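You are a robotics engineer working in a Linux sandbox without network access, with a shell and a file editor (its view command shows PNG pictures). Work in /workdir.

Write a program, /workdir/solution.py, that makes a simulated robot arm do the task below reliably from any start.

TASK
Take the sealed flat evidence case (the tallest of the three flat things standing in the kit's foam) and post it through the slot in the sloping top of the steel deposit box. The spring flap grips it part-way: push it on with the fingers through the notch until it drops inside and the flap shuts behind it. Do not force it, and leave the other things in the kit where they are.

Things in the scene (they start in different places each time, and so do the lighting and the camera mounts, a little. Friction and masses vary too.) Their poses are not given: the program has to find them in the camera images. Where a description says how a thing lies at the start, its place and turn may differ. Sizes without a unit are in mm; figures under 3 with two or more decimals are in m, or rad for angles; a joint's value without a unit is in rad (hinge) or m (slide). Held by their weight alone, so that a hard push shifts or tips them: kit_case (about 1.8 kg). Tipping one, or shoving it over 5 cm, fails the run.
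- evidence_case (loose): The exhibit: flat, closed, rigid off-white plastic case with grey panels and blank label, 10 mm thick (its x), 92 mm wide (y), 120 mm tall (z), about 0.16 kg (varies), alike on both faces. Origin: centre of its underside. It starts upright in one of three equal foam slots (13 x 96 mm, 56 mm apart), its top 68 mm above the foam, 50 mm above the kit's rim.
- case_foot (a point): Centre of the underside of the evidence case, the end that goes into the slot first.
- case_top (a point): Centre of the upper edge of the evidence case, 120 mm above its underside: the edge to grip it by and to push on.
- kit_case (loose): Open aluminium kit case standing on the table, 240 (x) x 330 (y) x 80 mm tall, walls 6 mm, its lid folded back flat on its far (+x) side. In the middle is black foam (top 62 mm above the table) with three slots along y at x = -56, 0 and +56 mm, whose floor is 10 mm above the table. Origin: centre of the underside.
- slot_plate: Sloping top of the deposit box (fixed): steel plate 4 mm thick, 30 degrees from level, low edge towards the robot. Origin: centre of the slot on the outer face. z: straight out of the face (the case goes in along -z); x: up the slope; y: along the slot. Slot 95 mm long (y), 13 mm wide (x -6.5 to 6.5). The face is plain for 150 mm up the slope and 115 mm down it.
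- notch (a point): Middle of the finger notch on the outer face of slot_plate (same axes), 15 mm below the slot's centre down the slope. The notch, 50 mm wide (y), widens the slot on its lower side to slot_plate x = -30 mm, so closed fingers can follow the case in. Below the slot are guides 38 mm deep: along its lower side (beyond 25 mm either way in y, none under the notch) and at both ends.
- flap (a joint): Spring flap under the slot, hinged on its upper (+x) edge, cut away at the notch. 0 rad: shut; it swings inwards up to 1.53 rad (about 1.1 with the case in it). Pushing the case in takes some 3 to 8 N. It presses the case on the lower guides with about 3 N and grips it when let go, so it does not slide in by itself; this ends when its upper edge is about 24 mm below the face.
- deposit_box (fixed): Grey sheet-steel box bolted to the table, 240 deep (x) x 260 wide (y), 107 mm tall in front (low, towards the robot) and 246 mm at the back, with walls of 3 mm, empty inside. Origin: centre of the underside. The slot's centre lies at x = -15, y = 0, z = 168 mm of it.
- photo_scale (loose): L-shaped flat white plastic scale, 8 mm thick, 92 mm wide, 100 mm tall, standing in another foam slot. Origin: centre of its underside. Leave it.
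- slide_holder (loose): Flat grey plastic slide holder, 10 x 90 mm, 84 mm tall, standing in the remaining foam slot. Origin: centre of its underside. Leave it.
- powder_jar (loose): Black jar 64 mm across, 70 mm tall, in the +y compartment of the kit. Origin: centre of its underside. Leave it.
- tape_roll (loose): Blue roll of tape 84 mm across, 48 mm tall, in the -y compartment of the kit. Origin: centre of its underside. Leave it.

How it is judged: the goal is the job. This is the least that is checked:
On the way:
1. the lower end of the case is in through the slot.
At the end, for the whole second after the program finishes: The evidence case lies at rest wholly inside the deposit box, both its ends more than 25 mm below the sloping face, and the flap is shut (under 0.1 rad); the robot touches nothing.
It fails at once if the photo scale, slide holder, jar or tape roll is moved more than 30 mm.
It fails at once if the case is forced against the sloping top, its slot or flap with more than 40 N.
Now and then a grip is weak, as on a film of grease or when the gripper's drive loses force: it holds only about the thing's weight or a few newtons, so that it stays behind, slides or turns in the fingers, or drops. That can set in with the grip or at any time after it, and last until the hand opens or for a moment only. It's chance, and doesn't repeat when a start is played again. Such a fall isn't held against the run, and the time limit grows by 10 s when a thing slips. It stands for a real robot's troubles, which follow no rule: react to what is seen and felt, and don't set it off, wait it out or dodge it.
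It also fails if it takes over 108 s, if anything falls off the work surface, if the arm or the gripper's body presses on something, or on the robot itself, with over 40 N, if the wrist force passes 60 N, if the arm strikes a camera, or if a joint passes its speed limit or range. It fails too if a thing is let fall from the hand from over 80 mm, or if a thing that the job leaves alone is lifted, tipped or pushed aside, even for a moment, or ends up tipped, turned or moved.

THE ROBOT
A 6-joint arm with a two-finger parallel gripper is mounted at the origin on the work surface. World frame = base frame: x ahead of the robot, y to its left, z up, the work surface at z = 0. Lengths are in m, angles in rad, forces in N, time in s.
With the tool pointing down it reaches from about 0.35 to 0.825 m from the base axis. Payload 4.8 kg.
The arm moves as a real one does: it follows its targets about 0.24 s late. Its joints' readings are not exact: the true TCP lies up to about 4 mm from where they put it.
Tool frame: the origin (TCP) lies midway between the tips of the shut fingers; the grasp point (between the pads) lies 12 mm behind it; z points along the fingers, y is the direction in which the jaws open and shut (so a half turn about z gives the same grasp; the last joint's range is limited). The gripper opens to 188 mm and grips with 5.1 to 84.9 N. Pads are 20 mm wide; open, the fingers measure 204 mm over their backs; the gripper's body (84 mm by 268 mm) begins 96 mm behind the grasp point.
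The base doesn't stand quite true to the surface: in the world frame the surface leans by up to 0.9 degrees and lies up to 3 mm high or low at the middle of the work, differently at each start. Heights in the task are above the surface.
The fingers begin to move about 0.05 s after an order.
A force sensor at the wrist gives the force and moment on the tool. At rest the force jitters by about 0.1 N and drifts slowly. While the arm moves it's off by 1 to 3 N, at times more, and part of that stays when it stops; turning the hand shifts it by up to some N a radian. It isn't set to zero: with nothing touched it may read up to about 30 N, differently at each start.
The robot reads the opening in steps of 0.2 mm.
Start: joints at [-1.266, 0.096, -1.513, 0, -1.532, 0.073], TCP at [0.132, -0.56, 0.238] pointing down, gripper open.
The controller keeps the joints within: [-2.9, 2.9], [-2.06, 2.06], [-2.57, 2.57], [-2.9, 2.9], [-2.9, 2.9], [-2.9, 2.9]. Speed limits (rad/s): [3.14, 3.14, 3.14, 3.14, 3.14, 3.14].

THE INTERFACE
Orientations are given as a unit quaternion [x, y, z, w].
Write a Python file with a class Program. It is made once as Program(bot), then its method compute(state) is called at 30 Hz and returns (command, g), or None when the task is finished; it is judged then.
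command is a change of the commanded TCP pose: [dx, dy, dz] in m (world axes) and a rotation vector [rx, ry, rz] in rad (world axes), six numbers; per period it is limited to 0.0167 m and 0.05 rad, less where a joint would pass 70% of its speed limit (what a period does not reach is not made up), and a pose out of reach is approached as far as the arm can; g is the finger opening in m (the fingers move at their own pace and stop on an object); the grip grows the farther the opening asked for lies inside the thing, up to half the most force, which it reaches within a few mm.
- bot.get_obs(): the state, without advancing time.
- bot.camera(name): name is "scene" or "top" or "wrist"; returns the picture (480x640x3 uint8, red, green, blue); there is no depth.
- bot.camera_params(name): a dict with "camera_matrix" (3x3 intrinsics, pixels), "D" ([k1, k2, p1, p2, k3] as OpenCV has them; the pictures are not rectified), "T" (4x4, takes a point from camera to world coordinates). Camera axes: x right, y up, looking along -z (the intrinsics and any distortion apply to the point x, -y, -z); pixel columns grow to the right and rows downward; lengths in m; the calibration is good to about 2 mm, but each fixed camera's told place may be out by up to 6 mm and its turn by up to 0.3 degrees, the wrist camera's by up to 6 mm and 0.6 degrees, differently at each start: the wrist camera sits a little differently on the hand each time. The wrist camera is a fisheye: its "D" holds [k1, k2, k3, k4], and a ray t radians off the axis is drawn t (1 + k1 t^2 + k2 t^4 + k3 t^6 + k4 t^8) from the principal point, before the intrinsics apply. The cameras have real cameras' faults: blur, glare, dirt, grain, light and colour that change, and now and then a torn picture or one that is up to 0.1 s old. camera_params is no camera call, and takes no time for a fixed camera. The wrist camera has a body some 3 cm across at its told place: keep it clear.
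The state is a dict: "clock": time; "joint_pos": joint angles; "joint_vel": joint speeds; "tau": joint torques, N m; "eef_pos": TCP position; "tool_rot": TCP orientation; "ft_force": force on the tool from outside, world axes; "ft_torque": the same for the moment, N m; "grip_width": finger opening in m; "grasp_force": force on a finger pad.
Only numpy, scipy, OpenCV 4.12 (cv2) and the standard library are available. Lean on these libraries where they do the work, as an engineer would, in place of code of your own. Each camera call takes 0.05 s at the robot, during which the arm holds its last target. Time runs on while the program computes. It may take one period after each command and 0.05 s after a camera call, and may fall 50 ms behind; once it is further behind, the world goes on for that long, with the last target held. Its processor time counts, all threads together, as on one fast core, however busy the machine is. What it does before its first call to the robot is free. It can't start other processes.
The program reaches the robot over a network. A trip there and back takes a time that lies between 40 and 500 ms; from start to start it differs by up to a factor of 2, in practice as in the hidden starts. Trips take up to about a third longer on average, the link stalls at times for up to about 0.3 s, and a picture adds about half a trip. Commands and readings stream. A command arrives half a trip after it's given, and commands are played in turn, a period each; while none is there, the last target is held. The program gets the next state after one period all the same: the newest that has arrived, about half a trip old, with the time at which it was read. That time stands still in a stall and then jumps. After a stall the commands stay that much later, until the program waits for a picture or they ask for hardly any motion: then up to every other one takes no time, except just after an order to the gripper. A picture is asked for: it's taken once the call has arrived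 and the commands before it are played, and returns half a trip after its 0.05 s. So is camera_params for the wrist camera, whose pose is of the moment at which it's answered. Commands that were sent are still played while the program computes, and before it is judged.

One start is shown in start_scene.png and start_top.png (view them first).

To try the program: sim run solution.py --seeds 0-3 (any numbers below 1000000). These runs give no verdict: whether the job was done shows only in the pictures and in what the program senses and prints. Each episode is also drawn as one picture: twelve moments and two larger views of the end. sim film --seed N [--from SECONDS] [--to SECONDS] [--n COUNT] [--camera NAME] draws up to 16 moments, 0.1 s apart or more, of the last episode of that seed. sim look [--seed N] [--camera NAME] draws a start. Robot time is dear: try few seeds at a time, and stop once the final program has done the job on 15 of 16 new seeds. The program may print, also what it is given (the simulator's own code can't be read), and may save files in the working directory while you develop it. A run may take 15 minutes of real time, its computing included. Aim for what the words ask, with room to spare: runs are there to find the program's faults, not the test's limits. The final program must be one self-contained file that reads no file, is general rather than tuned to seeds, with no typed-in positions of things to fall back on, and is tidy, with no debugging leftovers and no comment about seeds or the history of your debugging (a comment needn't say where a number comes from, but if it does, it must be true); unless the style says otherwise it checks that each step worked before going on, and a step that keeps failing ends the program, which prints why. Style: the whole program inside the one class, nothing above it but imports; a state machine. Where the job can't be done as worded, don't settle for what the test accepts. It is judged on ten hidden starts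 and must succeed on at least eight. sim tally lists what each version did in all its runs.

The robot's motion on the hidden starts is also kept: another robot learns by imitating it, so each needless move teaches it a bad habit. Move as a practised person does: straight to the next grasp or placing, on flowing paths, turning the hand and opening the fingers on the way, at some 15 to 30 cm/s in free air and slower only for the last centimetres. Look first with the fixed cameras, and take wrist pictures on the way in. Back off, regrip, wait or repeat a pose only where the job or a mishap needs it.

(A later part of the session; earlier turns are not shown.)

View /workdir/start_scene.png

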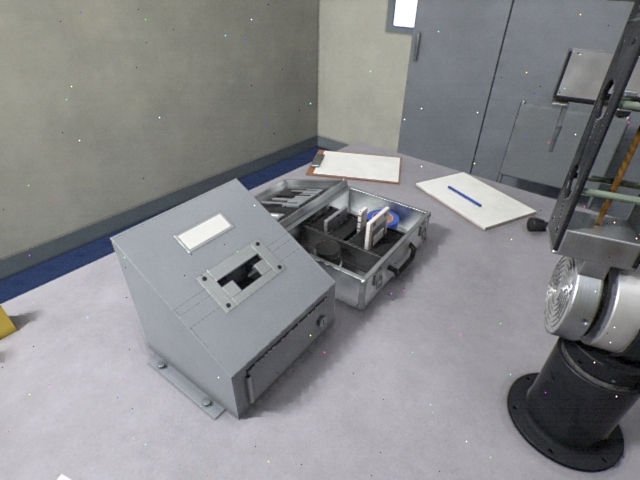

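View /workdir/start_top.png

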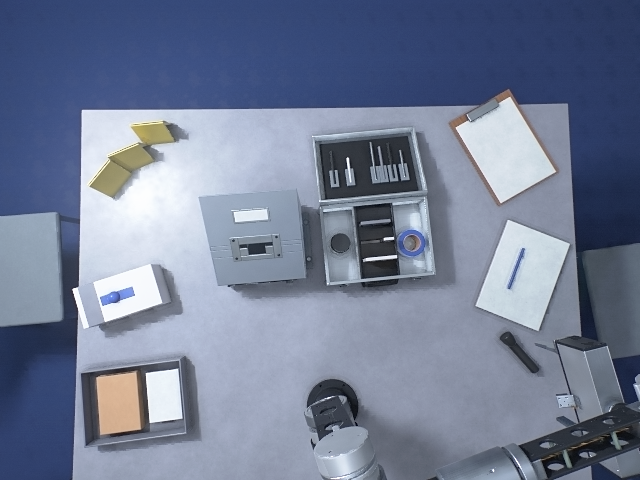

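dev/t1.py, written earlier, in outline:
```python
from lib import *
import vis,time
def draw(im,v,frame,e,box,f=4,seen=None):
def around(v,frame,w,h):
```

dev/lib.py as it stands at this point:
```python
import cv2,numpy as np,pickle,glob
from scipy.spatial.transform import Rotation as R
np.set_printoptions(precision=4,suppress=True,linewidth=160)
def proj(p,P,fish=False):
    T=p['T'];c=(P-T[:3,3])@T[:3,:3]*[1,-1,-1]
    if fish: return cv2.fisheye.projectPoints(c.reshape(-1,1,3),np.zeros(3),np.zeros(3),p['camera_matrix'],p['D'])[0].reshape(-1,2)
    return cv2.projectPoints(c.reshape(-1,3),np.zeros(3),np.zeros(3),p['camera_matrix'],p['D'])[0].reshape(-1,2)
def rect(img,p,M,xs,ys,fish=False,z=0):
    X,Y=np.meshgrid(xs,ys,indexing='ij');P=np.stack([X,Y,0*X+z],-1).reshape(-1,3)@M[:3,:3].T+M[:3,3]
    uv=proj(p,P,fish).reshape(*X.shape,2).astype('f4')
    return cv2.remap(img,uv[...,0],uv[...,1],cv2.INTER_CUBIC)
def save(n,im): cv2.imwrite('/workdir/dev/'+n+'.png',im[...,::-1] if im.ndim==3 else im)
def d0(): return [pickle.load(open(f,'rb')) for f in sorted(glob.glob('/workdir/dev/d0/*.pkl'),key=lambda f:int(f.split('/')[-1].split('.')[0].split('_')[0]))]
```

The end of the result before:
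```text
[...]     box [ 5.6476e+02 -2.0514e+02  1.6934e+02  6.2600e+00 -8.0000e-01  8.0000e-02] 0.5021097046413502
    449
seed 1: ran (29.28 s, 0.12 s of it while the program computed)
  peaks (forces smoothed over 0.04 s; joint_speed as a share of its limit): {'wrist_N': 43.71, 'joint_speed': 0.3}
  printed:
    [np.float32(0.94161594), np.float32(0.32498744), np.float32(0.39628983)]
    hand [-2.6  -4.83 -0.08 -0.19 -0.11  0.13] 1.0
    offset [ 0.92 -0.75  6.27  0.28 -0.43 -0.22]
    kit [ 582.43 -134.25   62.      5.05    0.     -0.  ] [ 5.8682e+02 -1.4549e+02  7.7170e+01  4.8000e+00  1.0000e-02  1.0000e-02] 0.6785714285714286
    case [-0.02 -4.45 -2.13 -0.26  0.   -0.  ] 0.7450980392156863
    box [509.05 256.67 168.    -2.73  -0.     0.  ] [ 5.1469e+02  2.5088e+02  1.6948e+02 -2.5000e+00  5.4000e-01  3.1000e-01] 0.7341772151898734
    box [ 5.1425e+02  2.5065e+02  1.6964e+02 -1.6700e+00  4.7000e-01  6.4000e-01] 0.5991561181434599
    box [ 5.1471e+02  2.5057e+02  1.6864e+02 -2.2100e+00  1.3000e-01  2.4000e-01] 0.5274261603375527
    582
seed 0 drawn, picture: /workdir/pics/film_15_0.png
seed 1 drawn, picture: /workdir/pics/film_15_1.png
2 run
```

```bash
cd /workdir/dev; cat > t2.py <<'E'
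from t1 import *
import sys
rows=[]
for f in sys.argv[1:]:
    L,P=pickle.load(open(f,'rb'));Pl=P['P']
    ks=[k for k in('kit','grip','lift','notch','off','on','in') if k in P]
    rows.append(np.hstack([cv2.resize(P[k][0][150:340,280:385],None,fx=3,fy=3,interpolation=cv2.INTER_CUBIC) for k in ks]))
    f0=None
    for i,(st,M,g,tag) in enumerate(L):
        if tag=='close' and i%4==0: print('%.2f'%st['clock'],'%.1f'%(g*1e3),'%.1f'%(st['grip_width']*1e3),'%.1f'%st['grasp_force'],st['ft_force'].round(1))
        if tag=='lift' and i%8==0: print('lift',st['eef_pos'],st['ft_force'].round(1))
        if tag in('press','side','open','push') and i%4==0:
            F=st['ft_force']@Pl[:3,:3]
            if f0 is None:f0=F
            print(tag,'%.2f'%st['clock'],((M[:3,3]-Pl[:3,3])@Pl[:3,:3]*1e3).round(1),((st['eef_pos']-Pl[:3,3])@Pl[:3,:3]*1e3).round(1),(F-f0).round(1),(st['ft_torque']@Pl[:3,:3]).round(2),'%.1f'%st['grasp_force'])
save('a',np.vstack(rows))
E
python3 t2.py p2_449.pkl p2_582.pkl
```

View /workdir/dev/a.png

```text
7.81 11.0 36.1 0.0 [  9.   16.5 -29.2]
7.95 11.0 36.1 0.0 [  8.7  16.7 -28.7]
8.07 11.0 36.1 0.0 [  9.   16.7 -28.7]
8.21 11.0 26.2 0.0 [  8.7  16.5 -28.4]
8.34 10.5 12.0 0.0 [  8.6  16.4 -28.3]
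8.48 10.0 11.0 0.0 [  8.8  16.3 -28.5]
8.61 9.5 11.0 0.0 [  8.6  16.2 -28.5]
8.74 9.0 10.6 0.0 [  8.5  16.2 -28.4]
8.88 9.0 10.1 1.2 [  8.4  16.3 -28.7]
9.01 8.5 9.9 16.7 [  8.4  16.7 -28.4]
9.15 8.0 9.9 30.2 [  8.3  16.4 -28.5]
9.28 7.5 9.9 35.6 [  8.3  16.5 -28.4]
9.41 7.0 9.7 42.4 [  8.2  16.6 -28.3]
9.55 7.0 9.7 42.4 [  8.3  16.5 -28.3]
9.68 6.5 9.7 42.4 [  8.4  16.5 -28.5]
9.81 6.0 9.7 42.4 [  8.2  16.3 -28.3]
9.95 5.5 9.7 42.4 [  8.3  16.5 -28.2]
10.08 5.0 9.7 42.4 [  8.4  16.6 -28.4]
10.21 5.0 9.7 42.4 [  8.3  16.5 -28.5]
10.35 4.5 9.7 42.4 [  8.3  16.4 -28.4]
10.48 0.0 9.7 42.4 [  8.4  16.4 -28.3]
10.61 0.0 9.7 42.4 [  8.2  16.3 -28.5]
10.74 0.0 9.7 42.4 [  8.3  16.3 -28.3]
10.88 0.0 9.7 42.4 [  8.2  16.5 -28.1]
lift [0.4453 0.2501 0.1098] [  8.2  16.3 -28.2]
lift [0.4453 0.2501 0.1098] [  8.5  16.5 -28.1]
lift [0.4449 0.2498 0.1098] [  9.5  16.9 -28.5]
lift [0.4442 0.2486 0.1251] [  9.3  16.7 -31.1]
lift [0.4456 0.2496 0.1546] [  8.1  16.7 -29.8]
lift [0.4458 0.2497 0.1741] [  8.6  16.4 -30.3]
lift [0.4453 0.2502 0.1797] [  8.4  16.3 -30.6]
lift [0.4453 0.2502 0.1798] [  8.6  16.2 -30.5]
lift [0.4451 0.2501 0.1857] [  8.6  16.  -31.7]
lift [0.4456 0.2504 0.216 ] [  8.9  17.  -30.5]
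press 22.02 [ 0.   0.  97.9] [-0.   0.1 98.2] [0. 0. 0.] [0.63 1.33 0.12] 42.4
press 22.70 [ 0.   0.  95.7] [-0.  0. 98.] [-0.2  0.2  0. ] [0.63 1.33 0.11] 42.4
press 22.83 [ 0.  -0.  92.9] [-0.  0. 98.] [0.2 0.2 0.3] [0.63 1.34 0.11] 42.4
press 22.96 [-0.  0. 92.] [-0.  0. 98.] [-0.3  0.4  0.2] [0.64 1.34 0.12] 42.4
press 23.10 [-0.  0. 92.] [ 0.  -0.1 97.8] [-0.2  0.4  0.2] [0.63 1.33 0.11] 42.4
press 23.23 [-0.  0. 92.] [ 0.4 -0.9 97. ] [-0.3  0.2  0.5] [0.64 1.35 0.13] 42.4
press 23.38 [-0.  0. 92.] [ 0.9 -2.  95.6] [-0.2  0.2 -0.1] [0.62 1.33 0.12] 42.4
press 23.50 [-0.  0. 92.] [ 1.4 -2.2 95.2] [-0.4  0.7  3.8] [0.65 1.49 0.09] 42.4
press 23.63 [-0.  0. 92.] [ 1.4 -2.6 95.1] [-0.4  1.6  8.3] [1.02 1.36 0.12] 42.4
press 23.76 [-0.   0.  91.9] [ 1.3 -2.6 95.1] [-0.1  2.4 11.3] [1.2  1.29 0.12] 42.4
press 23.89 [-0.   0.  91.5] [ 1.3 -2.6 95.1] [-0.3  2.5 11.5] [1.22 1.29 0.13] 42.4
press 24.03 [-0.   0.  91.1] [ 1.3 -2.6 95.1] [-0.4  2.2 11.6] [1.22 1.3  0.13] 42.4
press 24.18 [-0.   0.  90.7] [ 1.3 -2.6 95.1] [-0.3  2.6 11.6] [1.2  1.31 0.12] 42.4
press 24.31 [-0.   0.  90.3] [ 1.3 -2.6 95.1] [-0.5  2.3 11.6] [1.19 1.3  0.13] 42.4
press 24.43 [-0.   0.  89.9] [ 1.4 -2.6 95.1] [-0.4  2.6 12.1] [1.29 1.43 0.12] 42.4
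press 24.57 [-0.   0.  89.5] [ 1.4 -2.7 95. ] [-0.9  3.8 15.3] [1.55 1.48 0.12] 42.4
press 24.71 [-0.   0.  89.1] [ 1.3 -3.8 95. ] [-1.   2.6 15.4] [1.38 1.33 0.13] 42.4
press 24.84 [-0.   0.  88.7] [ 1.4 -3.8 95. ] [-0.6  3.6 17.7] [1.47 1.47 0.12] 42.4
press 24.96 [-0.   0.  88.3] [ 1.5 -3.9 95. ] [-1.5  4.2 19.5] [1.61 1.56 0.12] 42.4
press 25.10 [-0.   0.  87.9] [ 1.5 -3.9 95. ] [-1.7  4.4 21.8] [1.76 1.65 0.12] 42.4
press 25.23 [-0.   0.  87.5] [ 1.6 -3.9 94.9] [-2.   4.3 24.1] [1.75 1.84 0.11] 42.5
press 25.37 [-0.   0.  87.4] [ 1.7 -3.9 94.9] [-2.7  4.9 26.3] [1.82 1.98 0.1 ] 42.5
press 25.50 [-0.   0.  87.4] [ 1.8 -3.9 94.9] [-3.   5.4 28.2] [1.9  2.12 0.09] 42.5
press 25.63 [-0.   0.  87.4] [ 1.9 -3.9 94.9] [-3.4  5.1 28.7] [1.92 2.25 0.09] 42.5
press 25.77 [-0.   0.  87.4] [ 1.9 -3.9 94.9] [-3.6  5.4 29. ] [1.93 2.39 0.1 ] 42.5
press 25.90 [-0.   0.  87.4] [ 2.  -3.9 94.9] [-3.9  5.5 29.2] [1.93 2.45 0.1 ] 42.5
press 26.04 [-0.   0.  87.4] [ 2.  -3.9 94.9] [-3.9  5.2 29.4] [1.94 2.47 0.09] 42.5
press 26.18 [-0.   0.  87.4] [ 2.  -3.9 94.9] [-4.1  5.4 29.1] [1.96 2.49 0.1 ] 42.5
press 26.29 [-0.   0.  87.4] [ 2.  -3.9 94.9] [-4.1  5.3 28.9] [1.95 2.5  0.08] 42.5
7.72 11.0 36.1 0.0 [  2.7 -15.2  -8.3]
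7.86 11.0 36.1 0.0 [  2.7 -15.3  -8.6]
7.98 11.0 36.1 0.0 [  2.6 -15.5  -8.3]
8.12 11.0 21.1 0.0 [  2.9 -15.3  -8.3]
8.26 10.5 11.6 0.0 [  2.6 -15.4  -8.4]
8.38 10.0 11.0 0.0 [  2.4 -15.2  -8.3]
8.52 9.5 11.0 0.0 [  2.4 -15.3  -8.1]
8.66 9.0 10.6 0.0 [  2.5 -15.4  -8.3]
8.79 9.0 10.1 0.4 [  2.6 -15.2  -8.6]
8.92 8.5 9.9 17.6 [  2.3 -15.4  -9. ]
9.06 8.0 9.9 34.4 [  2.3 -15.4  -8.6]
9.18 7.5 9.9 35.5 [  2.6 -15.5  -8.5]
9.32 7.0 9.7 42.4 [  2.2 -15.4  -8.5]
9.46 7.0 9.7 42.4 [  2.5 -15.5  -8.9]
9.59 6.5 9.7 42.4 [  2.4 -15.4  -8.5]
9.72 6.0 9.7 42.4 [  2.6 -15.5  -8.5]
9.85 5.5 9.7 42.4 [  2.2 -15.3  -8.4]
9.98 5.0 9.7 42.4 [  2.4 -15.2  -8.4]
10.12 5.0 9.7 42.4 [  2.3 -15.5  -8.8]
10.26 4.5 9.7 42.4 [  2.4 -15.2  -8.6]
10.38 0.0 9.7 42.4 [  2.5 -15.4  -8.5]
10.52 0.0 9.7 42.4 [  2.4 -15.5  -8.3]
10.66 0.0 9.7 42.4 [  2.4 -15.2  -8.3]
10.79 0.0 9.7 42.4 [  2.5 -15.5  -8.4]
lift [ 0.5306 -0.1549  0.111 ] [  2.3 -15.4  -8.4]
lift [ 0.5306 -0.1549  0.111 ] [  2.4 -15.6  -8.5]
lift [ 0.5306 -0.1549  0.111 ] [  3.1 -16.1  -9.4]
lift [ 0.5303 -0.1543  0.1287] [  2.4 -14.7 -10.3]
lift [ 0.5315 -0.1546  0.1574] [  2.1 -15.2  -9.4]
lift [ 0.5315 -0.1546  0.1759] [  2.1 -15.4  -9.6]
lift [ 0.5313 -0.1549  0.181 ] [  2.2 -15.3 -10.1]
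lift [ 0.5313 -0.1549  0.181 ] [  2.5 -15.2 -10.5]
lift [ 0.531  -0.155   0.1876] [  2.8 -15.5 -11.2]
lift [ 0.5317 -0.1551  0.2213] [  2.2 -15.4  -9.8]
press 21.82 [ 0.   0.  97.9] [ 0.4  0.7 99.5] [0. 0. 0.] [0.2  1.26 0.1 ] 42.5
press 22.50 [ 0.  -0.  95.7] [ 0.4  0.6 99.4] [-0.4 -0.1  0.7] [0.22 1.32 0.11] 42.5
press 22.62 [-0.  -0.  92.9] [ 0.5  0.7 99.4] [-0.2  0.   0.6] [0.22 1.32 0.12] 42.5
press 22.76 [ 0. -0. 92.] [ 0.5  0.6 99.4] [-0.2 -0.4  0.7] [0.22 1.33 0.12] 42.5
press 22.89 [ 0. -0. 92.] [ 0.6  0.6 99.4] [-0.5 -0.1  1.7] [0.09 1.49 0.13] 42.5
press 23.03 [ 0. -0. 92.] [ 1.1  0.2 99.1] [-1.8 -2.1  7.5] [-0.08  1.75  0.18] 42.5
press 23.17 [ 0. -0. 92.] [ 1.7 -0.3 98.6] [-2.1 -4.2 12.2] [-0.53  2.02  0.06] 42.5
press 23.30 [ 0. -0. 92.] [ 1.9 -0.8 98.3] [-2.6 -5.  14.2] [-0.87  2.15  0.09] 42.6
press 23.43 [ 0. -0. 92.] [ 2.1 -0.9 98.2] [-3.2 -5.4 15.6] [-0.9   2.28  0.1 ] 42.6
press 23.57 [-0.   0.  91.9] [ 2.1 -1.  98.1] [-3.4 -5.6 15.8] [-0.93  2.33  0.09] 42.6
press 23.70 [-0.   0.  91.5] [ 2.2 -1.  98.2] [-3.3 -5.4 15.6] [-0.93  2.32  0.09] 42.6
press 23.82 [-0.   0.  91.1] [ 2.2 -1.  98.2] [-2.8 -5.7 15.5] [-0.92  2.33  0.09] 42.6
press 23.96 [-0.   0.  90.7] [ 2.2 -1.  98.2] [-3.1 -5.6 15.4] [-0.93  2.33  0.08] 42.6
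press 24.10 [-0.   0.  90.3] [ 2.2 -1.  98.1] [-3.4 -5.9 16. ] [-0.95  2.36  0.09] 42.6
press 24.22 [-0.   0.  89.9] [ 2.2 -1.1 98.1] [-3.5 -5.4 16. ] [-0.96  2.41  0.09] 42.6
press 24.37 [-0.   0.  89.5] [ 2.4 -1.2 98.1] [-3.5 -5.7 15.9] [-0.98  2.48  0.07] 42.6
press 24.50 [-0.   0.  89.1] [ 2.5 -1.2 98. ] [-3.9 -5.7 16. ] [-0.99  2.55  0.08] 42.7
press 24.63 [-0.   0.  88.7] [ 2.6 -1.3 98. ] [-4.  -5.8 16.2] [-1.01  2.61  0.08] 42.7
press 24.77 [-0.   0.  88.3] [ 2.7 -1.3 97.9] [-4.1 -6.  16.2] [-1.01  2.68  0.08] 42.7
press 24.90 [-0.   0.  87.9] [ 2.8 -1.4 97.9] [-4.7 -5.8 16.2] [-1.02  2.74  0.07] 42.7
press 25.03 [-0.   0.  87.5] [ 2.9 -1.5 97.8] [-4.5 -6.4 17.5] [-1.1   2.81  0.07] 42.8
press 25.17 [-0.   0.  87.1] [ 3.  -1.6 97.7] [-4.8 -6.9 19.3] [-1.18  2.87  0.06] 42.8
press 25.30 [-0.   0.  86.7] [ 3.2 -1.6 97.7] [-4.9 -7.2 20.5] [-1.26  2.94  0.05] 42.9
press 25.43 [-0.   0.  86.3] [ 3.4 -1.3 97.1] [-3.8 -6.6 19.3] [-1.23  2.6   0.11] 42.8
press 25.56 [-0.   0.  85.9] [ 3.6 -1.4 97. ] [-4.3 -6.9 20.9] [-1.32  2.68  0.1 ] 42.8
press 25.70 [-0.   0.  85.5] [ 3.8 -1.4 97. ] [-4.4 -7.5 22.6] [-1.41  2.75  0.1 ] 42.9
press 25.83 [-0.   0.  85.1] [ 4.  -1.5 96.9] [-4.5 -8.  24.5] [-1.53  2.81  0.09] 43.0
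press 25.96 [-0.   0.  84.7] [ 4.1 -1.6 96.9] [-4.8 -8.3 25.7] [-1.61  2.87  0.08] 43.0
press 26.08 [-0.   0.  84.3] [ 4.3 -1.7 96.8] [-4.7 -9.  27.3] [-1.73  2.9   0.08] 43.1
press 26.23 [-0.   0.  83.9] [ 4.5 -1.8 96.7] [-4.8 -9.8 28.8] [-1.84  2.96  0.06] 43.2
press 26.37 [-0.   0.  83.8] [ 4.7 -1.9 96.6] [-5.2 -9.9 30.6] [-1.97  3.01  0.06] 43.3
press 26.49 [-0.   0.  83.8] [ 4.9 -2.  96.4] [ -4.9 -10.6  29.8] [-2.04  2.85  0.05] 43.2
press 26.62 [-0.   0.  83.8] [ 5.2 -1.9 96.4] [ -5.  -10.7  32. ] [-2.11  2.89  0.06] 43.3
press 26.76 [-0.   0.  83.8] [ 5.4 -2.  96.3] [ -5.  -11.3  33.2] [-2.2   2.93  0.04] 43.4
press 26.90 [-0.   0.  83.8] [ 5.5 -2.  96.2] [ -4.8 -11.2  34. ] [-2.23  2.95  0.04] 43.4
press 27.03 [-0.   0.  83.8] [ 5.5 -2.  96.2] [ -5.  -11.4  34.1] [-2.24  2.95  0.04] 43.4
press 27.16 [-0.   0.  83.8] [ 5.5 -2.  96.2] [ -4.9 -11.4  33.9] [-2.25  2.96  0.04] 43.4
press 27.29 [-0.   0.  83.8] [ 5.5 -2.  96.2] [ -4.9 -11.4  34. ] [-2.25  2.95  0.04] 43.4
```

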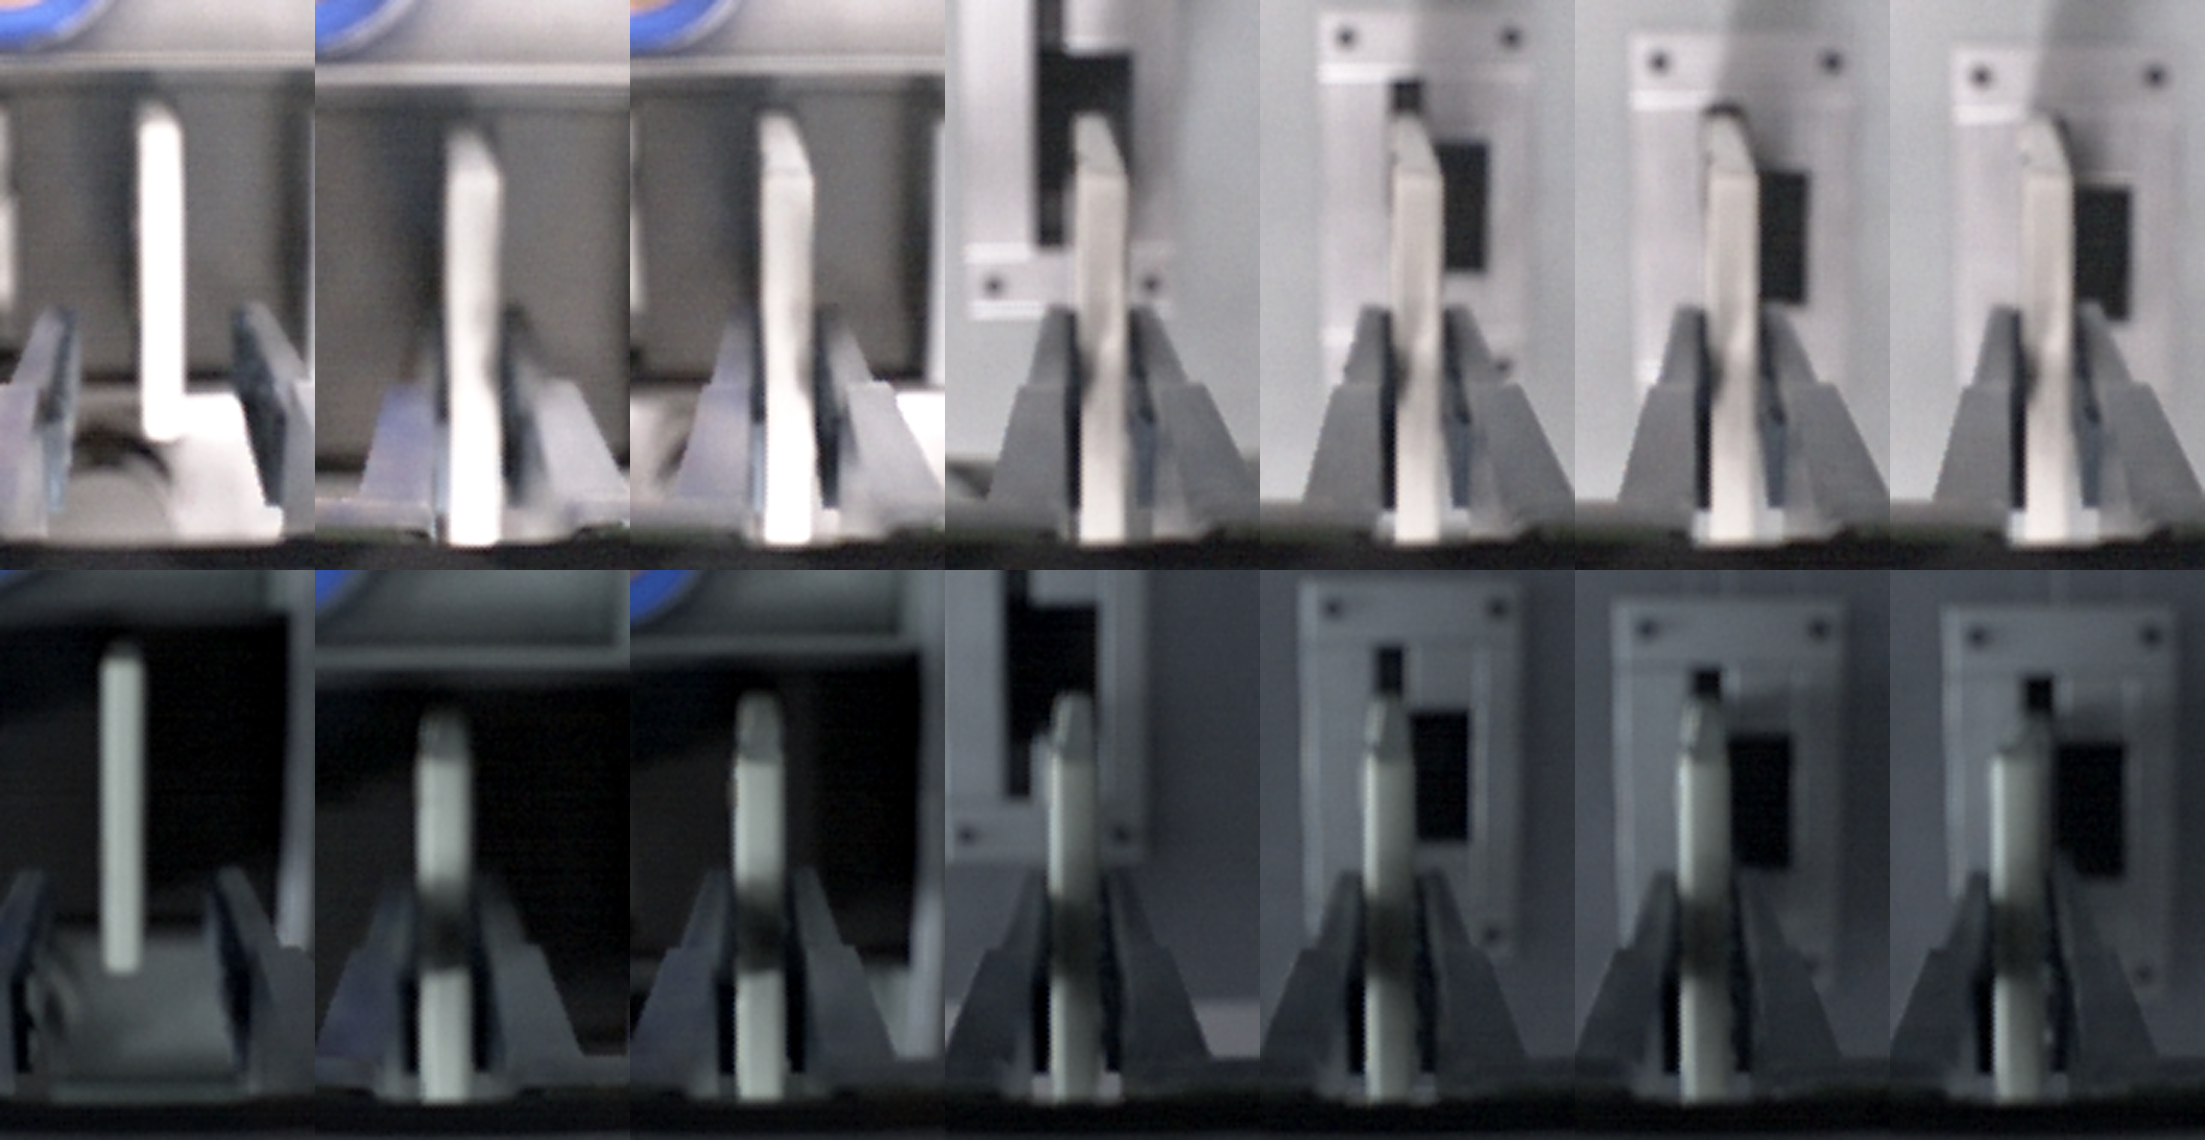

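```bash
cd /workdir/dev; cat > kin.py <<'E'
from lib import *
from scipy.optimize import least_squares
def fk(q,g):
    h,a,l1,l2,b,l3=g
    M=np.eye(4)
    def T(p,r):
        m=np.eye(4);m[:3,:3]=cv2.Rodrigues(np.array(r,float))[0];m[:3,3]=p;return m
    return T((0,0,h),(0,0,q[0]))@T((a,0,0),(0,S[0]*q[1],0))@T((0,0,l1),(0,S[1]*q[2],0))@T((b,0,l2),(0,0,S[2]*q[3]))@T((0,0,0),(0,S[3]*q[4],0))@T((0,0,l3),(0,0,S[4]*q[5]+S[5]*np.pi/2))
if __name__=='__main__':
  L,P=pickle.load(open('p2_449.pkl','rb'));D=[l[0] for l in L[::25]]
  import itertools
  best=[]
  for S in itertools.product((1,-1),(1,-1),(1,-1),(1,-1),(1,-1),(0,1,2,3)):
    e=np.mean([np.abs(fk(s['joint_pos'],[0]*6)[:3,:3]-R.from_quat(s['tool_rot']).as_matrix()).max() for s in D]);best.append((e,S))
  print(sorted(best)[:2]);S=min(best)[1]
  r=least_squares(lambda g:np.concatenate([fk(s['joint_pos'],g)[:3,3]-s['eef_pos'] for s in D]),[.2,0,.4,.4,0,.3]);print(r.x,abs(r.fun).max())
E
python3 kin.py
```

```text
[(np.float64(4.0063772278352815e-16), (1, -1, 1, -1, 1, 2)), (np.float64(0.1769737216731657), (1, -1, -1, -1, 1, 2))]
[ 0.2194  0.0134  0.2698  0.5168 -0.0254  0.2588] 0.048419115985889924
```

```bash
cd /workdir/dev; cat > kin.py <<'E'
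from lib import *
from scipy.optimize import least_squares
def T(p,r):
    m=np.eye(4);m[:3,:3]=cv2.Rodrigues(np.array(r,float))[0];m[:3,3]=p;return m
def fk(q,g):
    g=np.reshape(g,(-1,3))
    return T(g[0],(0,0,q[0]))@T(g[1],(0,q[1],0))@T(g[2],(0,-q[2],0))@T(g[3],(0,0,q[3]))@T(g[4],(0,-q[4],0))@T(g[5],(0,0,q[5]+np.pi))@T(g[6],(0,0,0))
L,P=pickle.load(open('p2_449.pkl','rb'));D=[l[0] for l in L[::12]]
r=least_squares(lambda g:np.r_[np.concatenate([fk(s['joint_pos'],g)[:3,3]-s['eef_pos'] for s in D]),1e-5*g],np.zeros(21));G=r.x
def ik(M,q):
    def f(q):
        F=fk(q,G);return np.r_[F[:3,3]-M[:3,3],cv2.Rodrigues(F[:3,:3]@M[:3,:3].T)[0].ravel()]
    return least_squares(f,q,method='lm').x
if __name__=='__main__':
  print(G.reshape(-1,3),abs(r.fun).max())
  i0=[i for i,l in enumerate(L) if l[3]=='lift'][0];i1=[i for i,l in enumerate(L) if l[3]=='press'][0]
  for a,b in((i0,i0+60),(i1-50,i1+45)):
    q0=ik(L[a][1],L[a][0]['joint_pos'])
    for st,M,g,t in L[a:b:2]:
        print('%.2f'%st['clock'],((ik(M,q0)-q0)*1e3).round(1),((st['joint_pos']-q0)*1e3).round(1),st['tau'].round(1))
    print()
E
python3 kin.py
```

```text
[[ 0.     -0.      0.1219]
 [-0.      0.0036  0.1219]
 [-0.      0.0036  0.3863]
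 [-0.      0.0036  0.2684]
 [ 0.     -0.0263  0.2684]
 [-0.     -0.0263  0.1846]
 [-0.      0.      0.1846]] 3.862999958416209e-06
10.92 [0. 0. 0. 0. 0. 0.] [-0.   0.2 -0.4  0.2  0.2 -7.3] [-4.4 -8.  13.5  0.   0.8 -0.2]
11.53 [0. 0. 0. 0. 0. 0.] [ 0.   0.2 -0.3  0.2  0.3 -7.3] [-4.4 -8.  13.5  0.   0.8 -0.1]
11.59 [ 0. -0.  0. -0. -0. -0.] [ 0.   0.2 -0.3  0.2  0.3 -7.3] [-4.4 -8.  13.5  0.   0.8 -0.2]
11.67 [  0.   -6.9  11.4  -0.  -18.4  -0. ] [ 0.   0.2 -0.4  0.2  0.3 -7.3] [-4.4 -8.  13.5  0.   0.8 -0.2]
11.72 [  0.  -10.8  18.2  -0.  -29.    0. ] [-0.   0.2 -0.3  0.2  0.3 -7.3] [-4.4 -7.9 13.5  0.   0.8 -0.1]
11.79 [  0.  -14.9  26.1  -0.  -41.    0. ] [ 0.   0.2 -0.3  0.2  0.3 -7.3] [-4.4 -8.  13.5  0.   0.8 -0.2]
11.86 [  0.  -19.1  34.8  -0.  -54.    0. ] [ 0.   0.2 -0.4  0.2  0.3 -7.3] [-4.4 -8.  13.5  0.   0.7 -0.1]
11.93 [  0.  -23.3  44.1  -0.  -67.4   0. ] [ 0.   0.2 -0.4  0.2  0.3 -7.3] [-4.4 -9.1 14.3  0.   0.6 -0.2]
11.99 [  0.  -27.2  53.6  -0.  -80.7   0. ] [-0.   0.2 -0.3  0.2  0.3 -7.2] [ -4.3 -11.9  16.3   0.   -0.1   0.1]
12.06 [  0.  -30.7  62.9  -0.  -93.6   0. ] [-0.   0.2 -0.3  0.2  0.1 -6.9] [ -4.3 -18.2  21.1   0.   -1.1   0.2]
12.13 [   0.   -33.7   71.7   -0.  -105.5    0. ] [-0.   0.4 -0.   0.1 -5.  -4.1] [ -4.3 -29.5  26.4  -0.   -1.    0.1]
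12.20 [   0.   -36.3   79.7   -0.  -115.9    0. ] [ -0.4  -0.2   3.4  -0.2 -10.9  -4.4] [ -4.2 -33.8  27.3   0.   -1.7   0.2]
12.26 [   0.   -38.2   86.2   -0.  -124.4    0. ] [ -1.2  -3.1   9.1   0.1 -19.4  -3.2] [ -3.9 -32.   26.2   0.   -1.4   0.2]
12.33 [   0.   -39.5   91.    -0.  -130.6    0. ] [ -1.2  -8.2  17.8   0.1 -32.6  -2.1] [ -3.3 -31.   26.3   0.   -1.    0.2]
12.40 [   0.   -40.2   93.6   -0.  -133.9    0. ] [ -1.2 -13.   26.3   0.2 -44.6  -1.5] [ -2.7 -30.6  26.4   0.   -0.8   0.1]
12.47 [   0.   -40.3   94.    -0.  -134.3    0. ] [ -1.2 -17.8  35.3   0.1 -56.6  -1.1] [ -2.2 -30.3  26.2   0.   -0.9   0.1]
12.53 [   0.   -40.3   94.    -0.  -134.3    0. ] [ -1.2 -22.2  44.5   0.1 -68.9  -0.8] [ -1.7 -30.1  26.2   0.   -0.8   0.1]
12.59 [   0.   -40.3   94.    -0.  -134.3    0. ] [ -1.2 -25.8  52.5   0.2 -79.7  -0.7] [ -1.2 -29.9  26.2  -0.   -0.8   0.1]
12.66 [   0.   -40.3   94.    -0.  -134.3    0. ] [ -1.2 -29.4  61.3   0.1 -91.5  -0.5] [ -0.7 -29.7  26.1   0.   -0.8   0.1]
12.72 [   0.   -40.3   94.    -0.  -134.3    0. ] [  -1.2  -32.5   69.6    0.1 -102.4   -0.4] [ -0.1 -29.5  26.1  -0.   -0.8   0.1]
12.79 [   0.   -40.3   94.    -0.  -134.3    0. ] [  -1.2  -35.    76.8    0.1 -111.9   -0.3] [  0.4 -29.4  26.   -0.   -0.8   0.1]
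12.86 [   0.   -40.3   94.    -0.  -134.3    0. ] [  -1.2  -36.9   82.6    0.1 -119.5   -0.2] [  1.  -29.2  25.9  -0.   -0.8   0.1]
12.93 [   0.   -40.3   94.    -0.  -134.3    0. ] [  -1.2  -38.3   86.8    0.1 -125.    -0.2] [  1.5 -29.3  26.   -0.   -0.8   0.1]
12.99 [   0.   -40.3   94.    -0.  -134.3    0. ] [  -1.2  -39.1   89.5    0.2 -128.6   -0.1] [  2.1 -29.5  26.2  -0.   -0.8   0.1]
13.07 [   0.   -40.5   94.6   -0.  -135.1    0. ] [  -1.2  -39.6   91.3    0.2 -131.1   -0.1] [  2.7 -29.6  26.4  -0.   -0.8   0.1]
13.68 [   0.   -41.7   99.5   -0.  -141.2    0. ] [   0.   -40.3   93.8    0.2 -134.3   -0. ] [  4.1 -29.9  26.6  -0.1  -0.8   0.1]
13.75 [       0.       -43.9      108.7       -0.      -152.6 -1753008.7] [   0.1  -40.3   93.8    0.2 -134.3   -0. ] [  4.1 -29.9  26.6  -0.1  -0.8   0.1]
13.82 [  -0.   -46.7  121.6   -0.  -168.3   -0. ] [   0.1  -40.3   93.8    0.2 -134.3   -0.1] [  4.1 -29.9  26.6  -0.1  -0.8   0.2]
13.88 [   0.   -49.5  137.9   -0.  -187.4    0. ] [   0.1  -40.3   93.8    0.1 -134.3   -0. ] [  4.1 -29.9  26.6  -0.1  -0.8   0.1]
13.95 [   0.   -52.1  157.    -0.  -209.1    0. ] [   0.2  -40.3   93.8    0.2 -134.3   -0.1] [  4.1 -29.9  26.6  -0.   -0.8   0.2]

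19.81 [0. 0. 0. 0. 0. 0.] [ 1.8 -2.7 -2.4 -1.2  0.3  2.1] [-4.2  0.  28.8  1.   2.5 -0.1]
19.87 [0. 0. 0. 0. 0. 0.] [ 1.1 -1.8 -1.6 -0.8  0.3  1.3] [-4.2  0.1 28.8  1.   2.5 -0.1]
19.93 [0. 0. 0. 0. 0. 0.] [ 0.6 -1.1 -1.  -0.5  0.2  0.8] [-4.3  0.1 28.8  1.   2.4 -0.1]
20.55 [0. 0. 0. 0. 0. 0.] [ 0.  -0.1 -0.2 -0.1  0.3 -0. ] [-4.3  0.2 28.9  1.   2.1 -0.2]
20.62 [0. 0. 0. 0. 0. 0.] [ 0.1 -0.1 -0.2 -0.1  0.2 -0. ] [-4.3  0.2 28.9  1.   2.1 -0.1]
20.68 [0. 0. 0. 0. 0. 0.] [ 0.1 -0.1 -0.2 -0.1  0.3  0. ] [-4.3  0.2 28.9  1.   2.  -0.1]
20.76 [0. 0. 0. 0. 0. 0.] [ 0.1 -0.1 -0.2 -0.1  0.3  0. ] [-4.3  0.2 28.9  1.   2.  -0.1]
20.82 [0. 0. 0. 0. 0. 0.] [ 0.1 -0.1 -0.2 -0.1  0.2 -0. ] [-4.3  0.2 28.9  1.   2.  -0.1]
20.89 [0. 0. 0. 0. 0. 0.] [ 0.1 -0.1 -0.2 -0.1  0.2  0. ] [-4.3  0.2 28.9  1.   1.9 -0.1]
20.96 [0. 0. 0. 0. 0. 0.] [ 0.1 -0.1 -0.2 -0.1  0.2  0. ] [-4.4  0.3 28.8  1.   2.  -0.1]
21.02 [0. 0. 0. 0. 0. 0.] [ 0.1  0.2 -0.1 -0.1  0.3 -0.2] [-4.7  0.5 28.7  1.1  2.1 -0.1]
21.09 [0. 0. 0. 0. 0. 0.] [ 0.1  1.1 -0.1 -0.1  0.3 -0.7] [-5.3  0.5 28.7  1.2  2.6 -0.1]
21.15 [0. 0. 0. 0. 0. 0.] [-0.1  2.4 -0.1  0.5  0.8 -1.4] [-4.5  0.6 28.7  1.   2.7 -0.1]
21.22 [0. 0. 0. 0. 0. 0.] [-0.7  4.8 -0.   1.1  3.4 -2.6] [-4.3  0.5 28.8  1.   2.6 -0.1]
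21.29 [0. 0. 0. 0. 0. 0.] [-1.4  8.3 -0.1  1.8  6.7 -4.5] [-4.3  0.2 28.8  1.   2.7 -0.1]
21.35 [0. 0. 0. 0. 0. 0.] [-2.  11.5 -0.1  2.4  9.7 -6.1] [-4.3  0.1 29.   1.   2.6 -0.1]
21.42 [0. 0. 0. 0. 0. 0.] [-2.6 15.5 -0.1  3.3 13.2 -8.2] [-4.3 -0.2 29.2  1.   2.6 -0.1]
21.49 [0. 0. 0. 0. 0. 0.] [ -3.4  20.1  -0.1   4.3  17.3 -10.5] [-4.3 -0.5 29.5  1.   2.6 -0.1]
21.56 [0. 0. 0. 0. 0. 0.] [ -4.   23.8  -0.1   5.   20.5 -12.4] [-4.3 -0.8 29.9  1.   2.6 -0.1]
21.62 [0. 0. 0. 0. 0. 0.] [ -4.5  26.9   0.1   5.7  23.  -14. ] [-4.2 -1.2 29.2  1.1  2.7 -0.1]
21.68 [0. 0. 0. 0. 0. 0.] [ -4.8  28.8   0.5   6.1  24.9 -15.1] [-4.3 -0.9 28.8  1.   2.6 -0.1]
21.75 [0. 0. 0. 0. 0. 0.] [ -5.   30.4   0.7   6.5  26.3 -15.9] [-4.3 -0.9 28.9  1.   2.6 -0.1]
21.82 [0. 0. 0. 0. 0. 0.] [ -5.1  31.4   0.7   6.7  27.2 -16.4] [-4.3 -0.9 28.9  1.   2.6 -0.1]
21.89 [0. 0. 0. 0. 0. 0.] [ -5.2  31.9   0.7   6.9  27.7 -16.7] [-4.3 -0.8 28.9  1.1  2.6 -0.1]
21.95 [0. 0. 0. 0. 0. 0.] [ -5.2  32.2   0.7   6.9  27.9 -16.9] [-4.3 -0.8 28.8  1.   2.6 -0.1]
22.02 [0. 0. 0. 0. 0. 0.] [ -5.3  32.4   0.7   7.   28.1 -17. ] [-4.3 -0.8 28.8  1.   2.6 -0.1]
22.64 [0. 0. 0. 0. 0. 0.] [ -5.3  32.7   0.7   7.   28.4 -17.2] [-4.3 -0.7 28.3  1.   2.6 -0.1]
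22.70 [0. 0. 0. 0. 0. 0.] [ -5.3  32.7   0.7   7.   28.5 -17.2] [-4.3 -0.8 28.2  1.   2.6 -0.1]
22.77 [0. 0. 0. 0. 0. 0.] [ -5.3  32.7   0.7   7.   28.4 -17.2] [-4.3 -0.8 28.2  1.   2.6 -0.1]
22.83 [0. 0. 0. 0. 0. 0.] [ -5.3  32.7   0.7   7.   28.4 -17.2] [-4.3 -0.8 28.2  1.   2.6 -0.1]
22.90 [0. 0. 0. 0. 0. 0.] [ -5.3  32.7   0.7   7.   28.4 -17.2] [-4.3 -0.7 28.1  1.   2.6 -0.1]
22.96 [0. 0. 0. 0. 0. 0.] [ -5.3  32.7   0.7   7.   28.5 -17.2] [-4.3 -0.7 28.1  1.   2.6 -0.1]
23.04 [0. 0. 0. 0. 0. 0.] [ -5.3  32.8   0.7   7.   28.4 -17.2] [-3.9 -0.6 27.7  1.   2.8 -0.1]
23.10 [0. 0. 0. 0. 0. 0.] [ -5.3  33.1   0.7   7.   29.  -17.2] [-3.1 -0.6 27.1  1.   2.7 -0.1]
23.18 [0. 0. 0. 0. 0. 0.] [ -5.3  33.9   0.8   7.   30.6 -17.2] [-1.3 -0.5 25.7  1.   2.6 -0.1]
23.23 [0. 0. 0. 0. 0. 0.] [ -5.3  34.9   0.7   7.   32.2 -17.2] [ 0.4 -0.7 24.1  1.   2.7 -0.1]
23.31 [0. 0. 0. 0. 0. 0.] [ -5.3  36.4   0.7   7.   34.6 -17.2] [ 2.8 -0.9 21.9  1.   2.6 -0.1]
23.38 [0. 0. 0. 0. 0. 0.] [ -5.3  37.7   0.7   7.   36.6 -17.2] [ 4.8 -1.  19.9  1.   2.6 -0.1]
23.44 [0. 0. 0. 0. 0. 0.] [ -5.   38.6   0.8   6.9  37.9 -17.1] [ 4.4 -1.  17.9  1.   2.8 -0. ]
23.50 [0. 0. 0. 0. 0. 0.] [ -4.7  38.8   1.    6.8  38.5 -17.1] [ 4.5  0.5 16.2  1.   2.9 -0. ]
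23.57 [0. 0. 0. 0. 0. 0.] [ -4.9  39.    1.1   6.9  38.8 -17.2] [ 4.5  1.2 14.8  1.1  3.   0. ]
23.63 [0. 0. 0. 0. 0. 0.] [ -5.2  38.9   0.9   7.1  39.2 -17.2] [ 4.5  2.5 13.9  1.1  3.2  0. ]
23.70 [0. 0. 0. 0. 0. 0.] [ -5.2  38.7   0.6   7.1  39.3 -17.2] [ 4.5  3.5 12.9  1.1  3.2  0.1]
23.76 [0. 0. 0. 0. 0. 0.] [ -5.3  38.7   0.5   7.2  39.4 -17.2] [ 4.5  3.6 12.6  1.1  3.3  0.1]
23.83 [0. 0. 0. 0. 0. 0.] [ -5.2  38.7   0.5   7.1  39.4 -17.2] [ 4.5  3.7 12.6  1.   3.3  0.1]
23.89 [0. 0. 0. 0. 0. 0.] [ -5.3  38.7   0.5   7.1  39.4 -17.2] [ 4.5  3.7 12.6  1.1  3.3  0.1]
23.98 [0. 0. 0. 0. 0. 0.] [ -5.2  38.6   0.5   7.1  39.4 -17.2] [ 4.5  3.7 12.6  1.1  3.3  0.1]
24.03 [0. 0. 0. 0. 0. 0.] [ -5.3  38.7   0.5   7.2  39.4 -17.2] [ 4.5  3.8 12.5  1.1  3.3  0.1]
```

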